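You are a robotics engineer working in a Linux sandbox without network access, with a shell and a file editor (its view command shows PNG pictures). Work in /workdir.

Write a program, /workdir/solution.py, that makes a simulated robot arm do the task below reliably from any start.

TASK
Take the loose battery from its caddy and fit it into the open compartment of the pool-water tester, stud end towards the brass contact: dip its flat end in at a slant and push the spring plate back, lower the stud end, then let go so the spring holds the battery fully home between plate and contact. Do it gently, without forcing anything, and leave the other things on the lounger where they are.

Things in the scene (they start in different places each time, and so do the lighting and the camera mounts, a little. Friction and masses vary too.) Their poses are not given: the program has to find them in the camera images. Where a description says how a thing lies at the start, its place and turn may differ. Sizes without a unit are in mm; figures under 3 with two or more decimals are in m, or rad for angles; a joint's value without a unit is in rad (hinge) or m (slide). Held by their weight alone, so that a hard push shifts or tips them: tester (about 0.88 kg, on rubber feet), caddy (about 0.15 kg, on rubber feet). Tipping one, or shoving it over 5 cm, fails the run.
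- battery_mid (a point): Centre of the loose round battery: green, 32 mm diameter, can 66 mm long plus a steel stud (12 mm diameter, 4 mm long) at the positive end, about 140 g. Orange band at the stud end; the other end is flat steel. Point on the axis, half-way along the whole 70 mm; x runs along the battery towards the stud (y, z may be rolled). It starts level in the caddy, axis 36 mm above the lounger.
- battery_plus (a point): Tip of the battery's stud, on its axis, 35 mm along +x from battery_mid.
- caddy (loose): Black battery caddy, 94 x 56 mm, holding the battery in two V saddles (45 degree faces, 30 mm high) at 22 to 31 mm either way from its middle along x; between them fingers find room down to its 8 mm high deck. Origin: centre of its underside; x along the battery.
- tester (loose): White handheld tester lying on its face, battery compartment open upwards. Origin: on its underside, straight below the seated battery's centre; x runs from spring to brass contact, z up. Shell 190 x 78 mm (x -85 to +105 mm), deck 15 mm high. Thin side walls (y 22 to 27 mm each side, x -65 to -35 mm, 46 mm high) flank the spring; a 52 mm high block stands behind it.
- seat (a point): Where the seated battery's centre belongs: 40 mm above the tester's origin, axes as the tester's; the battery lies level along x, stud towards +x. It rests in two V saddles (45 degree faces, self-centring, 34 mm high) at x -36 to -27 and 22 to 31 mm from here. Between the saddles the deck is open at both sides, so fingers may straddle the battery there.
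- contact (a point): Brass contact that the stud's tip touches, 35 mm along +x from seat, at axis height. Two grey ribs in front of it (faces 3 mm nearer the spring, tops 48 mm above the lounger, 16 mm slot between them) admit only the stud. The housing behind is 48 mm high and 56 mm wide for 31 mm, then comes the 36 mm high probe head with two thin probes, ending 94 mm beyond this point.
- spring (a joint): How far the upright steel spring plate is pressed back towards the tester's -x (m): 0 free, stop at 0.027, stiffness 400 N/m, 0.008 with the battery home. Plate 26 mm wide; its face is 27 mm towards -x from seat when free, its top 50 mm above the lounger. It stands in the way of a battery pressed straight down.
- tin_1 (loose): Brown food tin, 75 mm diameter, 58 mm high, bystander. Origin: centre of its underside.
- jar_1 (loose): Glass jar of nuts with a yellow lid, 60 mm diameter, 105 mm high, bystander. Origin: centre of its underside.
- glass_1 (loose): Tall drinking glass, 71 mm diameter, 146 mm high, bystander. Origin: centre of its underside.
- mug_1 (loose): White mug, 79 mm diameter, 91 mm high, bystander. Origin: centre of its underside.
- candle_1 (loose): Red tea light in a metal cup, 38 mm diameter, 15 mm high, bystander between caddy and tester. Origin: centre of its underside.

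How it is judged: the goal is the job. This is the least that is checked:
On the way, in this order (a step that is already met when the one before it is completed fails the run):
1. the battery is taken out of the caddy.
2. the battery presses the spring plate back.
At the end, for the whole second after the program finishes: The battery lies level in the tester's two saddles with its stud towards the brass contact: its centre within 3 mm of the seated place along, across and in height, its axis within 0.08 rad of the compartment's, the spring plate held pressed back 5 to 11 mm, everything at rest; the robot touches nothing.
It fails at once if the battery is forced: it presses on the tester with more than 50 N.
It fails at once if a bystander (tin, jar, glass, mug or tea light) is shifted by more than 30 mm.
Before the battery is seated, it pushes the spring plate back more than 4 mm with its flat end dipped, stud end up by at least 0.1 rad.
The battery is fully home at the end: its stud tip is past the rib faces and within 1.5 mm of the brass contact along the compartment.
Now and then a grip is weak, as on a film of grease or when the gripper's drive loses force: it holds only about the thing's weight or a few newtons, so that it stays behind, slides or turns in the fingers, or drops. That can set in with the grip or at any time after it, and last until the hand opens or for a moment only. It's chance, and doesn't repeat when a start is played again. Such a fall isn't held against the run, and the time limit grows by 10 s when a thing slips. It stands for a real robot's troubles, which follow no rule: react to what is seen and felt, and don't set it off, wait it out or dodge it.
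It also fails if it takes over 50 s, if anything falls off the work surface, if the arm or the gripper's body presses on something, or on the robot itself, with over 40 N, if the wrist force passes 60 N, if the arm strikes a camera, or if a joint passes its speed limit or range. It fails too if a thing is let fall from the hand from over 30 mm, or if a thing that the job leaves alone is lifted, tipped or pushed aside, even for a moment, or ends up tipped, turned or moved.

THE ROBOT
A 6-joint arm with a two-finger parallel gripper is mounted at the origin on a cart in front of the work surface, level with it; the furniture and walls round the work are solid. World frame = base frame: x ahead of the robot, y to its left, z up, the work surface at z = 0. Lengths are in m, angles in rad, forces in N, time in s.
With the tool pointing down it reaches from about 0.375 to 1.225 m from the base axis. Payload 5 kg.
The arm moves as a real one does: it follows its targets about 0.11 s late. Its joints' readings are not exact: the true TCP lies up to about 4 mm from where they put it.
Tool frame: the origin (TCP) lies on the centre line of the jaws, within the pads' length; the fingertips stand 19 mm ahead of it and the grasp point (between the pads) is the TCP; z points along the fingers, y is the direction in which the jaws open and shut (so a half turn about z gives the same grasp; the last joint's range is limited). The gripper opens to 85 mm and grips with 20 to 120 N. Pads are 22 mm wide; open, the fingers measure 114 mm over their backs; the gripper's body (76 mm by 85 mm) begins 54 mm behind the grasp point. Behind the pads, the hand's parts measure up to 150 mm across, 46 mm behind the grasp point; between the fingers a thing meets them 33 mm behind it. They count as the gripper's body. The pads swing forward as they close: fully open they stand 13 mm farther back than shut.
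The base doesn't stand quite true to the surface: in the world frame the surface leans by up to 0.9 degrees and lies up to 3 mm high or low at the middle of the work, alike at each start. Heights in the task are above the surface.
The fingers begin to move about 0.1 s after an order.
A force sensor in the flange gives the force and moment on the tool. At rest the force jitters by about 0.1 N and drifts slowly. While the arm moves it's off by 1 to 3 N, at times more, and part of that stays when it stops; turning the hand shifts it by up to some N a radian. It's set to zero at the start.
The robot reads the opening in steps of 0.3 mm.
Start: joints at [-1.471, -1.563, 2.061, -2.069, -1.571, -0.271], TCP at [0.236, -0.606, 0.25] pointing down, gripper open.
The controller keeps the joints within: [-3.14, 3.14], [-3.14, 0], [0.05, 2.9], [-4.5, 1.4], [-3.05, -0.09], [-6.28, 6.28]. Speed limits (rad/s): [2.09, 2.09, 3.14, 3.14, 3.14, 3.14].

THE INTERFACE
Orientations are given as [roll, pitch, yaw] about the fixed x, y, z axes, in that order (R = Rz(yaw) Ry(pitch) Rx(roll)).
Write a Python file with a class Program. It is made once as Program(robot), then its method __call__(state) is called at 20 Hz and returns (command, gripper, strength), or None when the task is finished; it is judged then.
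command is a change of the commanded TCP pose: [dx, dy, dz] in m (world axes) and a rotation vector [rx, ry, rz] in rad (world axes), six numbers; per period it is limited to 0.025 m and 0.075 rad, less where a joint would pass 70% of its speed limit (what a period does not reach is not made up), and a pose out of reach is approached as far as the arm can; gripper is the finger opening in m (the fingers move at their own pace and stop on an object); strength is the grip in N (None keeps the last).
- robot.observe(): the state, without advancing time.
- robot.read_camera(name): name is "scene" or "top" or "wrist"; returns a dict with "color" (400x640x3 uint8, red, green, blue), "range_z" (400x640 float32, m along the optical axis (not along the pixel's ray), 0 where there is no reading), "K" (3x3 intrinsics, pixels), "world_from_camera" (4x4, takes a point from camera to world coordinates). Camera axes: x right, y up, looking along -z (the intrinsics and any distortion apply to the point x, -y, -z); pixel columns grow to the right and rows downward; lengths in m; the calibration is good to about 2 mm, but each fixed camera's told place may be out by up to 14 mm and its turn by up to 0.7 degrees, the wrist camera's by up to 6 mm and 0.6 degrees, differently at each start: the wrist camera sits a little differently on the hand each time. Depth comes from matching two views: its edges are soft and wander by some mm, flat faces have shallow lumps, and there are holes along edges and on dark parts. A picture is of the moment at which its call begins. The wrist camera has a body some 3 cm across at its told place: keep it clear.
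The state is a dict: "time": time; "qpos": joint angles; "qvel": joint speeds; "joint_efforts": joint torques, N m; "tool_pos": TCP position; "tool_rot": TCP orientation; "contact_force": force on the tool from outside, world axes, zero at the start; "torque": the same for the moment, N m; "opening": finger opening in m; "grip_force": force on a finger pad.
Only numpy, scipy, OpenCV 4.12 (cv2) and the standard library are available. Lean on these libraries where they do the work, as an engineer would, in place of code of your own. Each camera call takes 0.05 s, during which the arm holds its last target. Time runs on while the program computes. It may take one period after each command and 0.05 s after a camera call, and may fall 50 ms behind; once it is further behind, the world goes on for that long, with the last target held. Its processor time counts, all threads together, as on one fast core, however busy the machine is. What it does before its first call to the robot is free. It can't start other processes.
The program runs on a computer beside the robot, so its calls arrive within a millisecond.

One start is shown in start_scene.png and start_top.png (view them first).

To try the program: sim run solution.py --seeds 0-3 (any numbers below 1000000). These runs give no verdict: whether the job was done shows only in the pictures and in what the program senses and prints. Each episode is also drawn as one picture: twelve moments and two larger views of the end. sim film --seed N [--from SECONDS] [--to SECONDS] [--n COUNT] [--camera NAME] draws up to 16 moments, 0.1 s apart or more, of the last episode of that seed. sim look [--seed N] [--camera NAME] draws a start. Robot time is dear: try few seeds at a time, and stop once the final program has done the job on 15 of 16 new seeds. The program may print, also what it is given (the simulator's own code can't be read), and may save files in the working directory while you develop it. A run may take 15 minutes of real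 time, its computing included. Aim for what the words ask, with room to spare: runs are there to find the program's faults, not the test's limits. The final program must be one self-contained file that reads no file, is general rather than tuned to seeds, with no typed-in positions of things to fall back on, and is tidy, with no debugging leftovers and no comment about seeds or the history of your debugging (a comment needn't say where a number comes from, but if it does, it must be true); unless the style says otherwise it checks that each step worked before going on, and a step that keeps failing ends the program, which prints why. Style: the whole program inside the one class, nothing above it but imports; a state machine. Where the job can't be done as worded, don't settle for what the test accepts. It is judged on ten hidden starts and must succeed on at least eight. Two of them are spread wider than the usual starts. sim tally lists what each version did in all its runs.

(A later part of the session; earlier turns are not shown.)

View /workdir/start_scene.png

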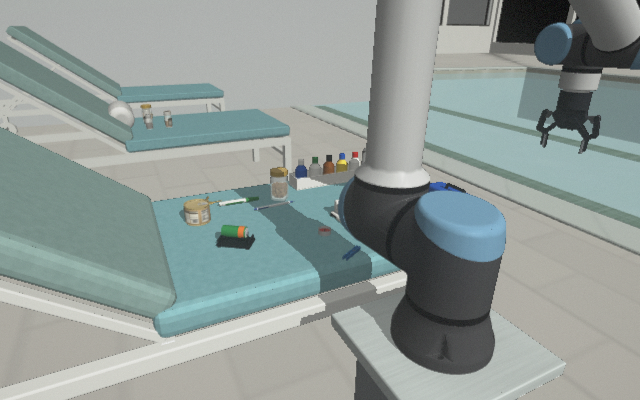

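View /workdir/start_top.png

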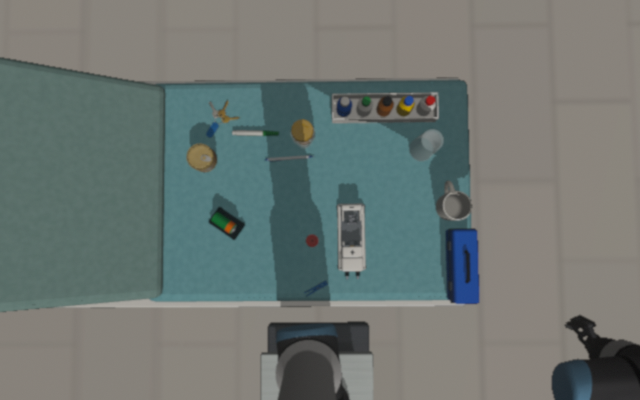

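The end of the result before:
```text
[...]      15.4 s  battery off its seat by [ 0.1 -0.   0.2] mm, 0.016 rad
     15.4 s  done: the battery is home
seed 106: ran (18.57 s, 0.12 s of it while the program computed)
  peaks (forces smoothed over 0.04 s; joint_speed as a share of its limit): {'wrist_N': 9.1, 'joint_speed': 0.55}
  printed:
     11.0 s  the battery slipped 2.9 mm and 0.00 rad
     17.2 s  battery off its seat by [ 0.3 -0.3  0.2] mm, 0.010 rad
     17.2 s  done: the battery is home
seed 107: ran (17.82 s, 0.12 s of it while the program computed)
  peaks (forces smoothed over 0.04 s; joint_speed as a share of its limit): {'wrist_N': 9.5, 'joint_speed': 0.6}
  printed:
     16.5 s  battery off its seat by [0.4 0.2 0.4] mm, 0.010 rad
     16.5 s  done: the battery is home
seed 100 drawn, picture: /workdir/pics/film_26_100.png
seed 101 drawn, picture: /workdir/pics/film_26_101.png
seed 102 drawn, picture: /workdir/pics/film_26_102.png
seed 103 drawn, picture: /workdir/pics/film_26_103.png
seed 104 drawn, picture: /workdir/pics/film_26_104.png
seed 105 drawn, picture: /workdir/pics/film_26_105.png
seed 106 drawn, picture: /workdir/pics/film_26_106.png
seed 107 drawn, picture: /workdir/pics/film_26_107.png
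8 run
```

```bash
cd /workdir; sim run solution.py --seeds 108-115 | grep -v drawn; python3 - <<'E'
import cv2,glob,numpy as np
for n,r in (('m',range(100,108)),('m2',range(108,116))):
    I=[cv2.resize(cv2.imread(sorted(glob.glob(f'pics/film_*_{s}.png'))[-1])[675:],None,fx=.8,fy=.8,interpolation=cv2.INTER_AREA) for s in r]
    cv2.imwrite(n+'.png',np.vstack([np.hstack(I[i:i+2]) for i in range(0,8,2)]))
E
```

View /workdir/m.png

View /workdir/m2.png

```text
seed 108: ran (19.12 s, 0.23 s of it while the program computed)
  peaks (forces smoothed over 0.04 s; joint_speed as a share of its limit): {'wrist_N': 10.37, 'joint_speed': 0.6}
  printed:
     17.8 s  battery off its seat by [-0.2  0.4  0.2] mm, 0.011 rad
     17.8 s  done: the battery is home
seed 109: ran (18.46 s, 0.16 s of it while the program computed)
  peaks (forces smoothed over 0.04 s; joint_speed as a share of its limit): {'wrist_N': 8.99, 'joint_speed': 0.59}
  printed:
      4.1 s  the tester's marks were not found
     17.1 s  battery off its seat by [-0.   0.2  0.1] mm, 0.015 rad
     17.1 s  done: the battery is home
seed 110: ran (19.24 s, 0.14 s of it while the program computed)
  peaks (forces smoothed over 0.04 s; joint_speed as a share of its limit): {'wrist_N': 8.63, 'joint_speed': 0.56}
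  printed:
     17.9 s  battery off its seat by [-0.1  0.3  0.4] mm, 0.013 rad
     17.9 s  done: the battery is home
seed 111: ran (17.99 s, 0.24 s of it while the program computed)
  peaks (forces smoothed over 0.04 s; joint_speed as a share of its limit): {'wrist_N': 9.07, 'joint_speed': 0.59}
  printed:
     16.6 s  battery off its seat by [0.4 0.2 0.2] mm, 0.013 rad
     16.6 s  done: the battery is home
seed 112: ran (17.92 s, 0.22 s of it while the program computed)
  peaks (forces smoothed over 0.04 s; joint_speed as a share of its limit): {'wrist_N': 7.85, 'joint_speed': 0.6}
  printed:
     16.6 s  battery off its seat by [-0.1  0.4  0.1] mm, 0.013 rad
     16.6 s  done: the battery is home
seed 113: ran (19.95 s, 0.1 s of it while the program computed)
  peaks (forces smoothed over 0.04 s; joint_speed as a share of its limit): {'wrist_N': 10.12, 'joint_speed': 0.6}
  printed:
     18.6 s  battery off its seat by [-0.   0.3 -0. ] mm, 0.014 rad
     18.6 s  done: the battery is home
seed 114: ran (22.56 s, 0.16 s of it while the program computed)
  peaks (forces smoothed over 0.04 s; joint_speed as a share of its limit): {'wrist_N': 7.01, 'joint_speed': 0.46}
  printed:
     21.2 s  battery off its seat by [0.1 0.1 0.2] mm, 0.012 rad
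     21.2 s  done: the battery is home
seed 115: ran (19.3 s, 0.15 s of it while the program computed)
  peaks (forces smoothed over 0.04 s; joint_speed as a share of its limit): {'wrist_N': 6.54, 'joint_speed': 0.52}
  printed:
     17.9 s  battery off its seat by [0.1 0.2 0.1] mm, 0.015 rad
     17.9 s  done: the battery is home
8 run
```

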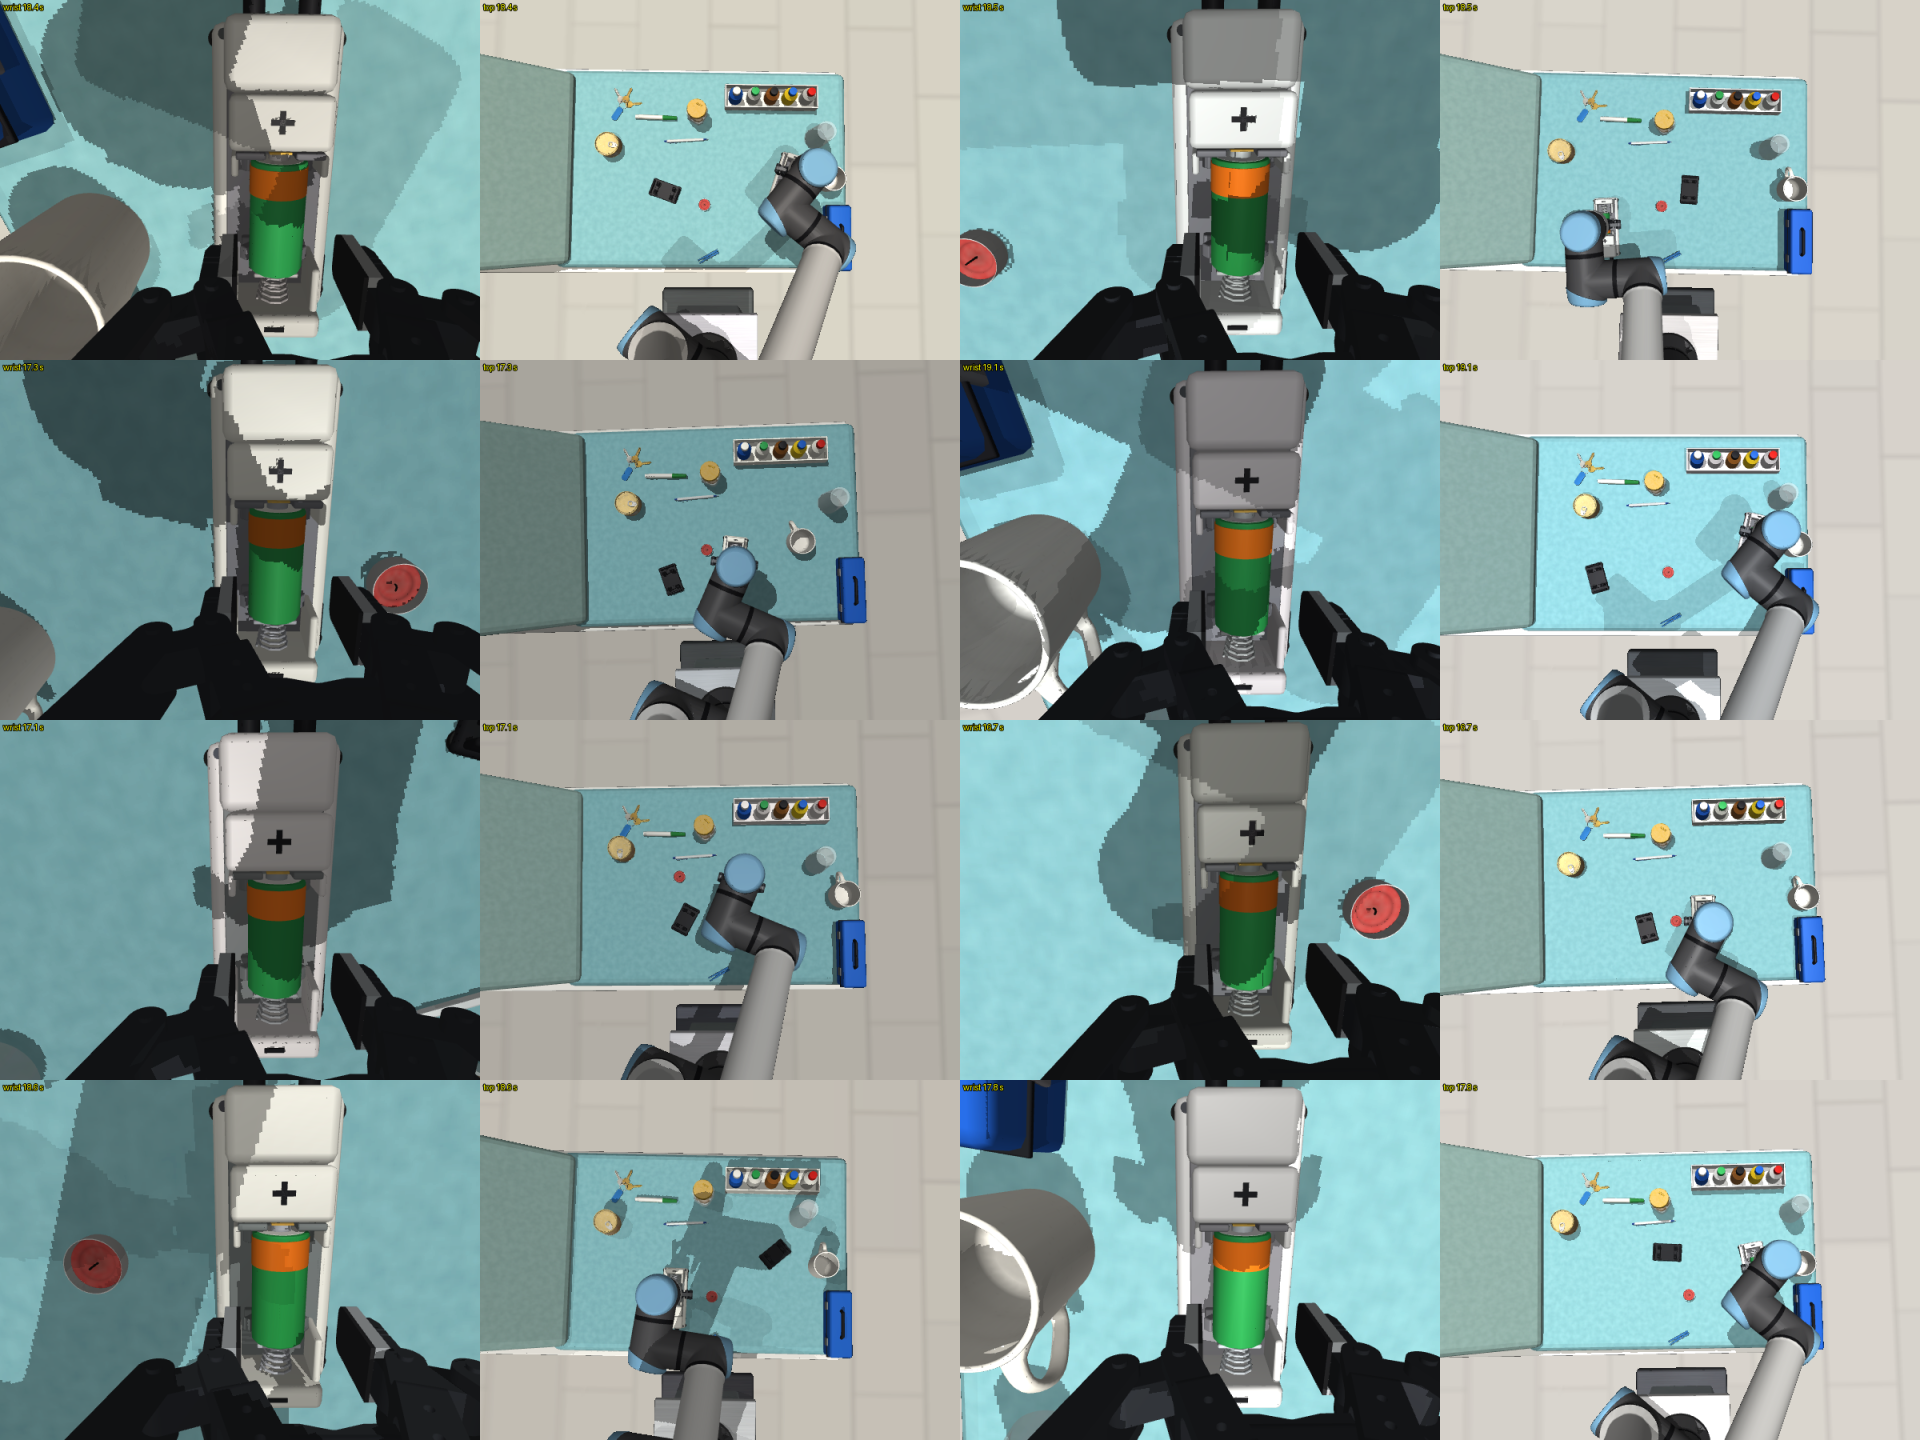

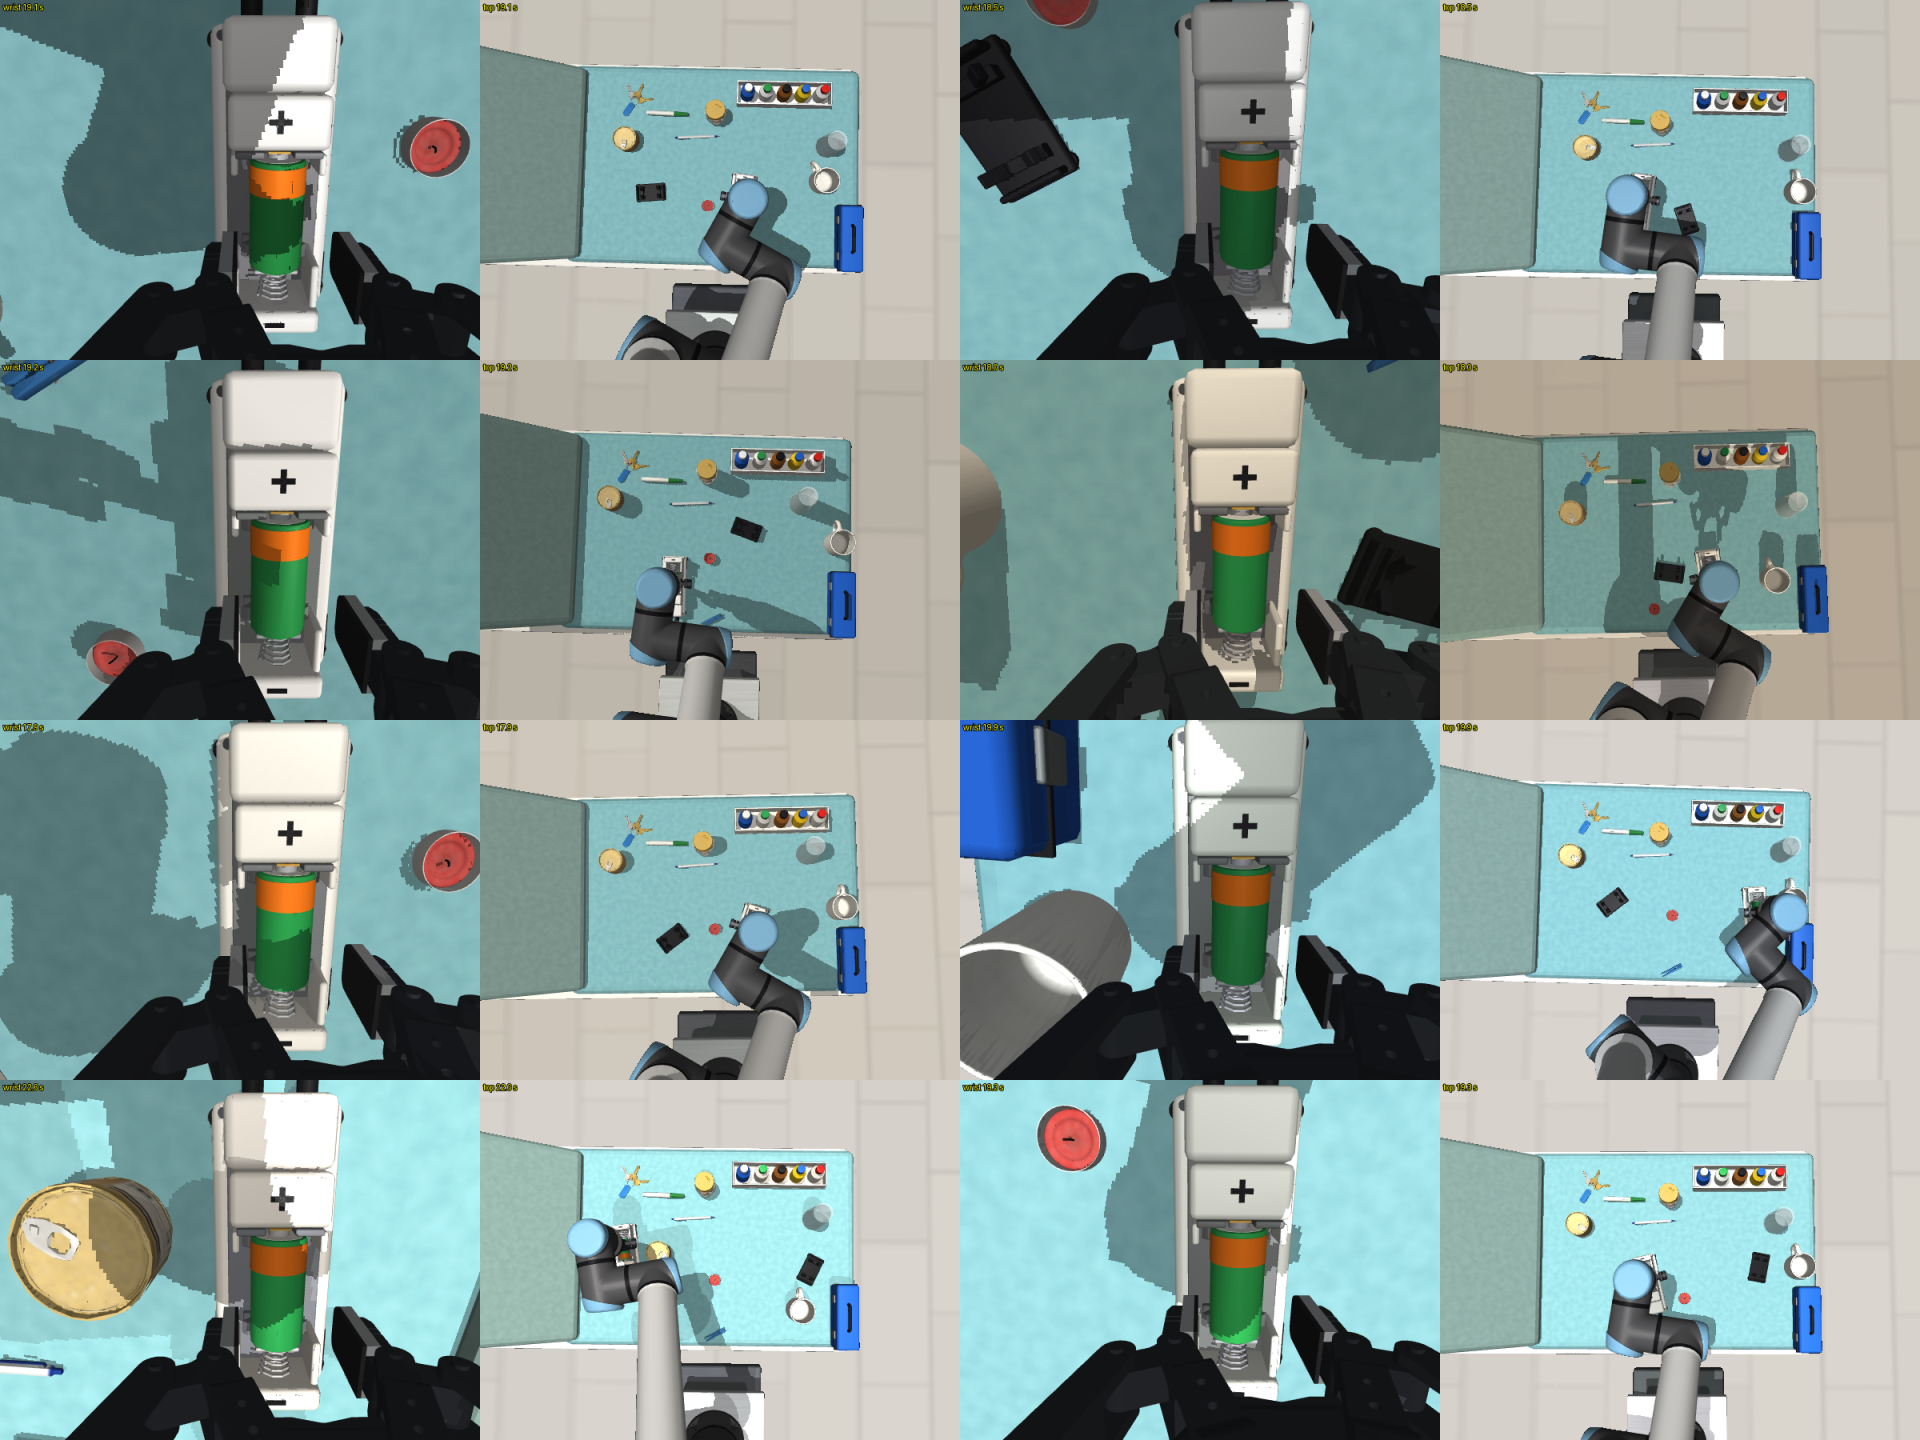

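```bash
cd /workdir; for s in 100 103 107 113 114 115; do sim film --seed $s --n 2 --camera top; done > f.txt; cat f.txt; python3 - <<'E'
import cv2,re,numpy as np
I=[cv2.imread(f) for f in re.findall(r'/workdir/\S+png',open('f.txt').read())];print(I[0].shape)
o=[]
for i in I:
    w=i.shape[1]//2 if i[:,-50:].std()>3 else i.shape[1]//4
    a,b=i[:,:w],i[:,w:2*w];o.append(np.hstack([a,b,np.uint8(np.clip(cv2.absdiff(a,b)*3.,0,255))]))
cv2.imwrite('m.png',np.vstack(o))
E
sim tally solution.py; grep -n -i -E "seed|debug|open\(|pickle" solution.py; python3 -m pyflakes solution.py 2>&1 | head -3
```

View /workdir/m.png

```text
picture: /workdir/pics/part_0_100.png
picture: /workdir/pics/part_1_103.png
picture: /workdir/pics/part_2_107.png
picture: /workdir/pics/part_3_113.png
picture: /workdir/pics/part_4_114.png
picture: /workdir/pics/part_5_115.png
(450, 1200, 3)
versions 1-1: 2 runs
version 2, p1.py: 2 runs, on seeds 0-1; peak wrist force 60 N, highest fall 0 mm, largest shift of a thing to be left alone 0 mm
version 3, dbg.py: 2 runs, on seeds 0-1; peak wrist force 8 N, highest fall 0 mm, largest shift of a thing to be left alone 0 mm
version 4, dbg.py: 4 runs, on seeds 1-4; peak wrist force 11 N, highest fall 0 mm, largest shift of a thing to be left alone 0 mm
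version 5, i1.py: 1 runs, on seeds 3; peak wrist force 11 N, highest fall 1 mm, largest shift of a thing to be left alone 0 mm
version 6, i2.py: 1 runs, on seeds 2; peak wrist force 10 N, highest fall 54 mm, largest shift of a thing to be left alone 0 mm
version 7, i.py: 1 runs, on seeds 4; peak wrist force 8 N, highest fall 18 mm, largest shift of a thing to be left alone 0 mm
version 8, i.py: 1 runs, on seeds 5; peak wrist force 11 N, highest fall 19 mm, largest shift of a thing to be left alone 0 mm
version 9, i.py: 1 runs, on seeds 6; peak wrist force 9 N, highest fall 2 mm, largest shift of a thing to be left alone 0 mm
version 10, i.py: 1 runs, on seeds 7; peak wrist force 18 N, highest fall 10 mm, largest shift of a thing to be left alone 0 mm
version 11, i.py: 1 runs, on seeds 8; peak wrist force 17 N, highest fall 10 mm, largest shift of a thing to be left alone 0 mm
version 12, i.py: 1 runs, on seeds 9; peak wrist force 10 N, highest fall 10 mm, largest shift of a thing to be left alone 0 mm
version 13, solution.py as it stands: 16 runs, on seeds 100-115; peak wrist force 10 N, highest fall 0 mm, largest shift of a thing to be left alone 0 mm
```

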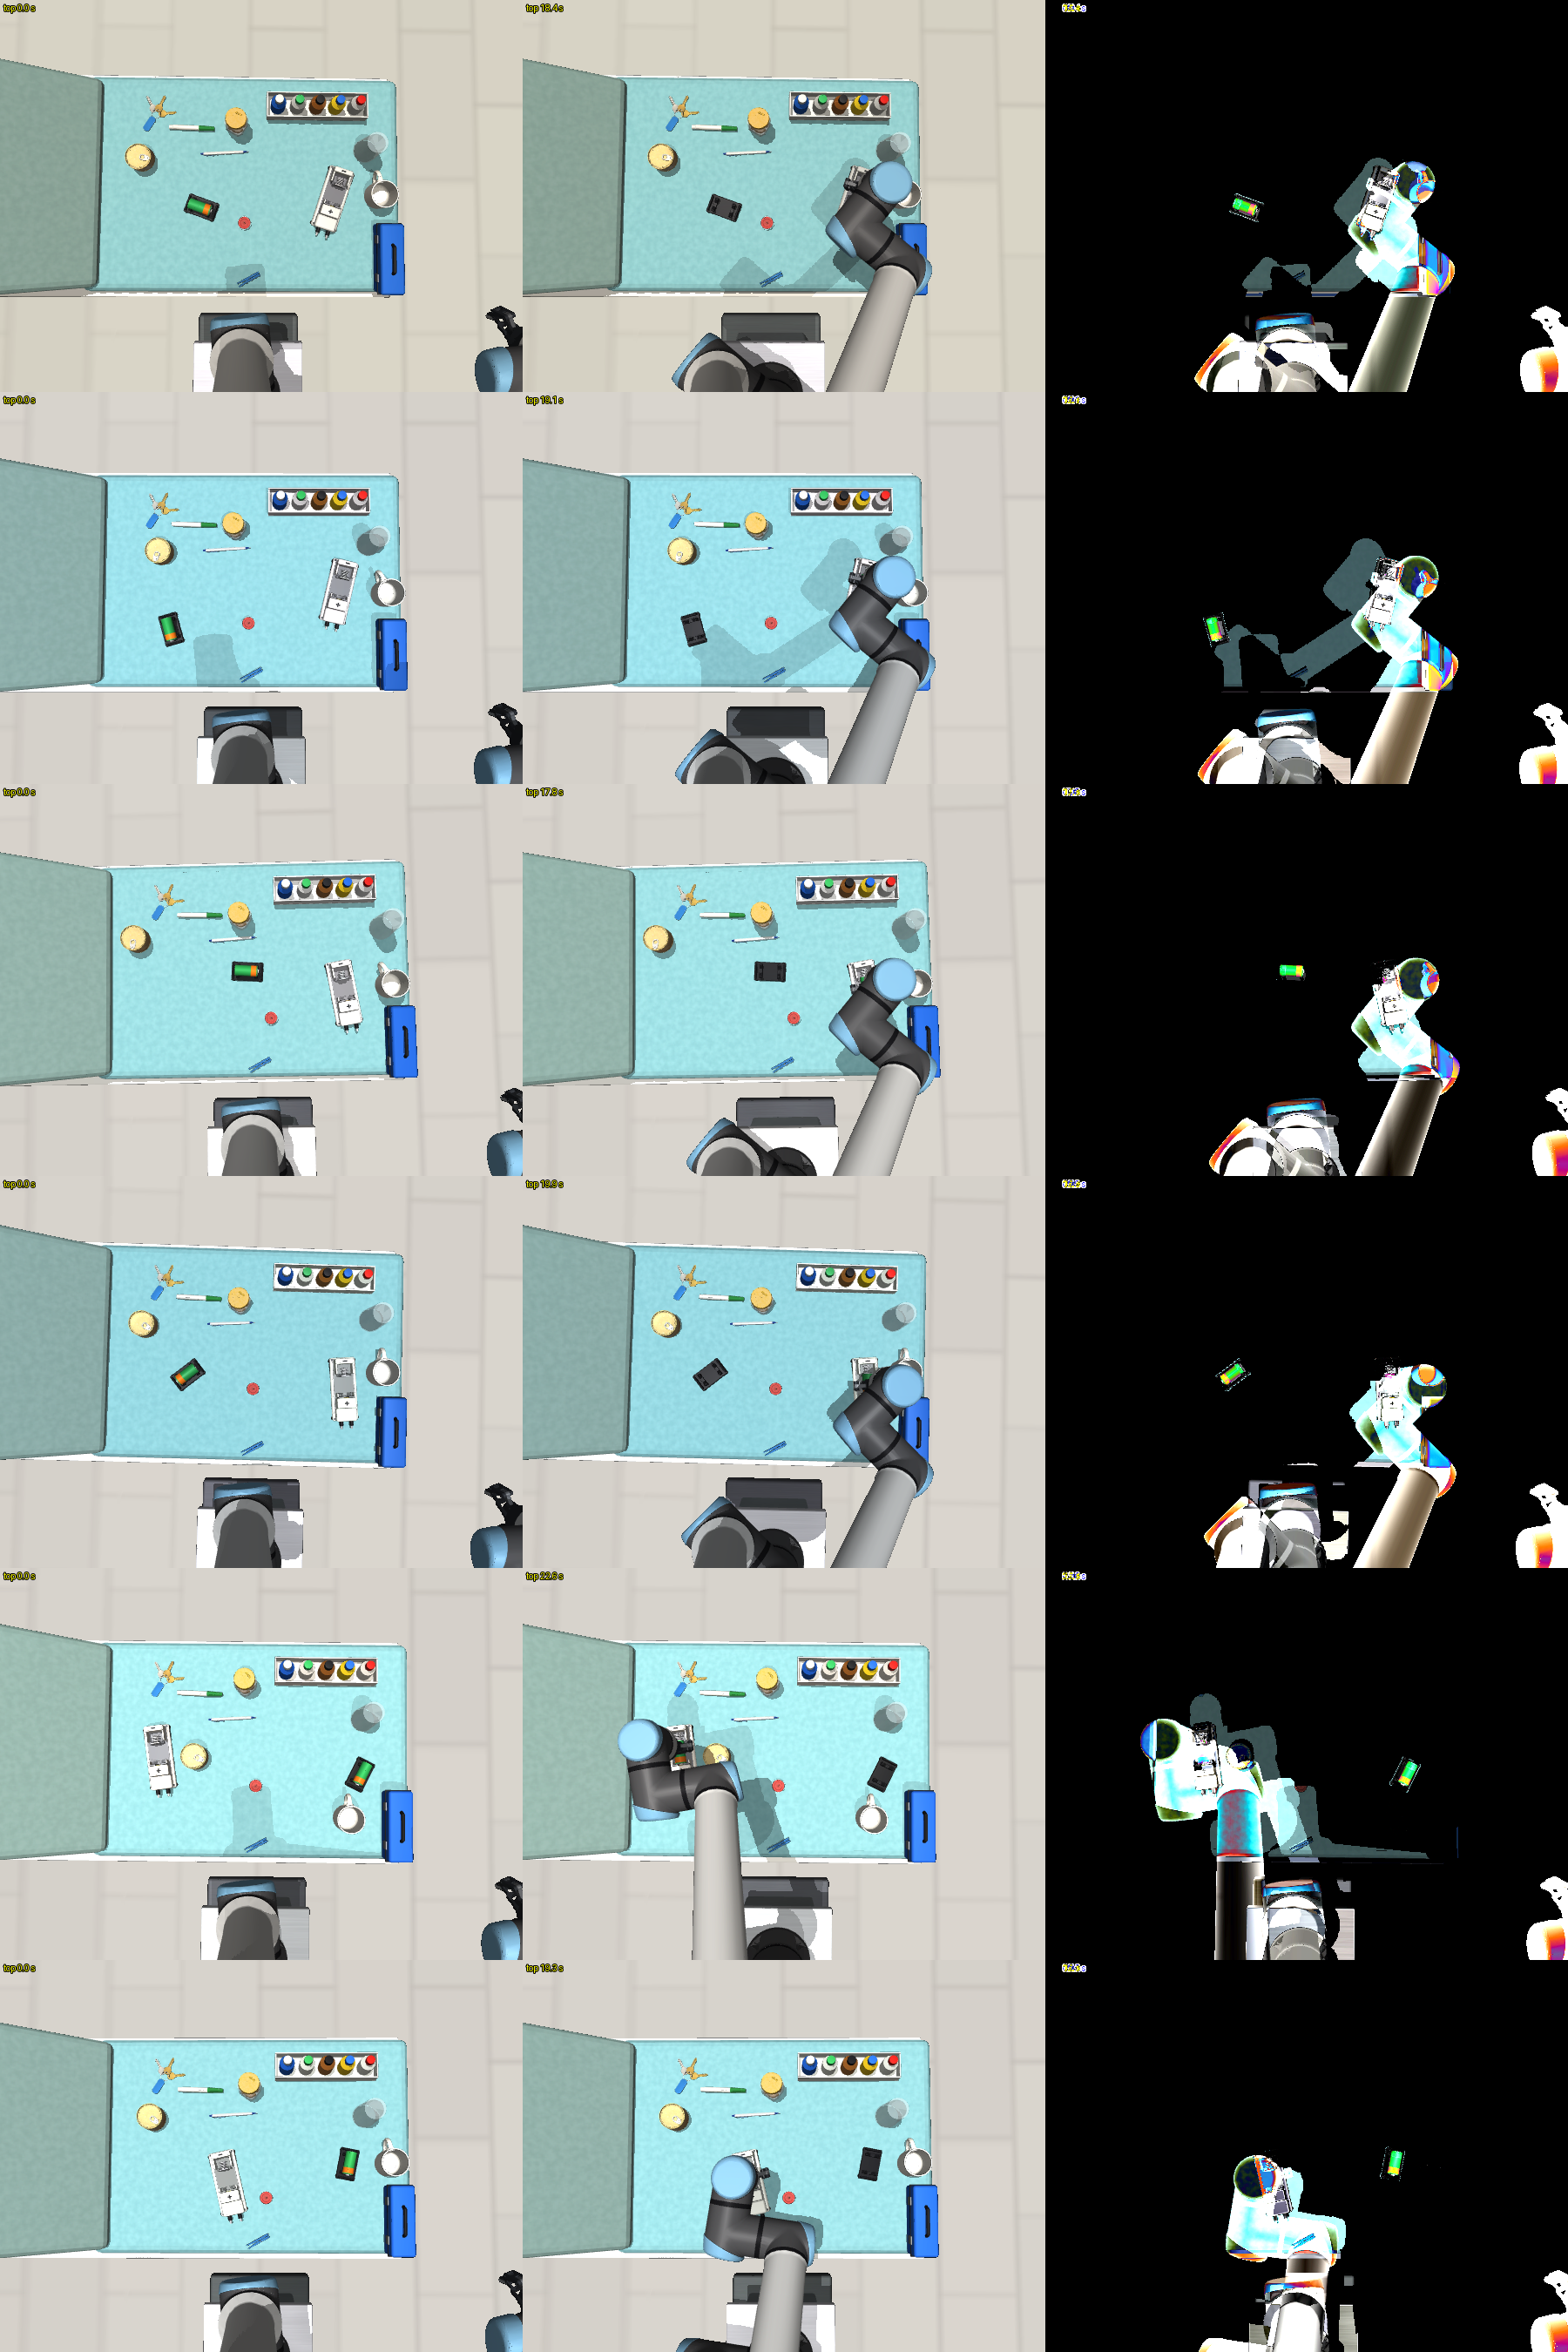

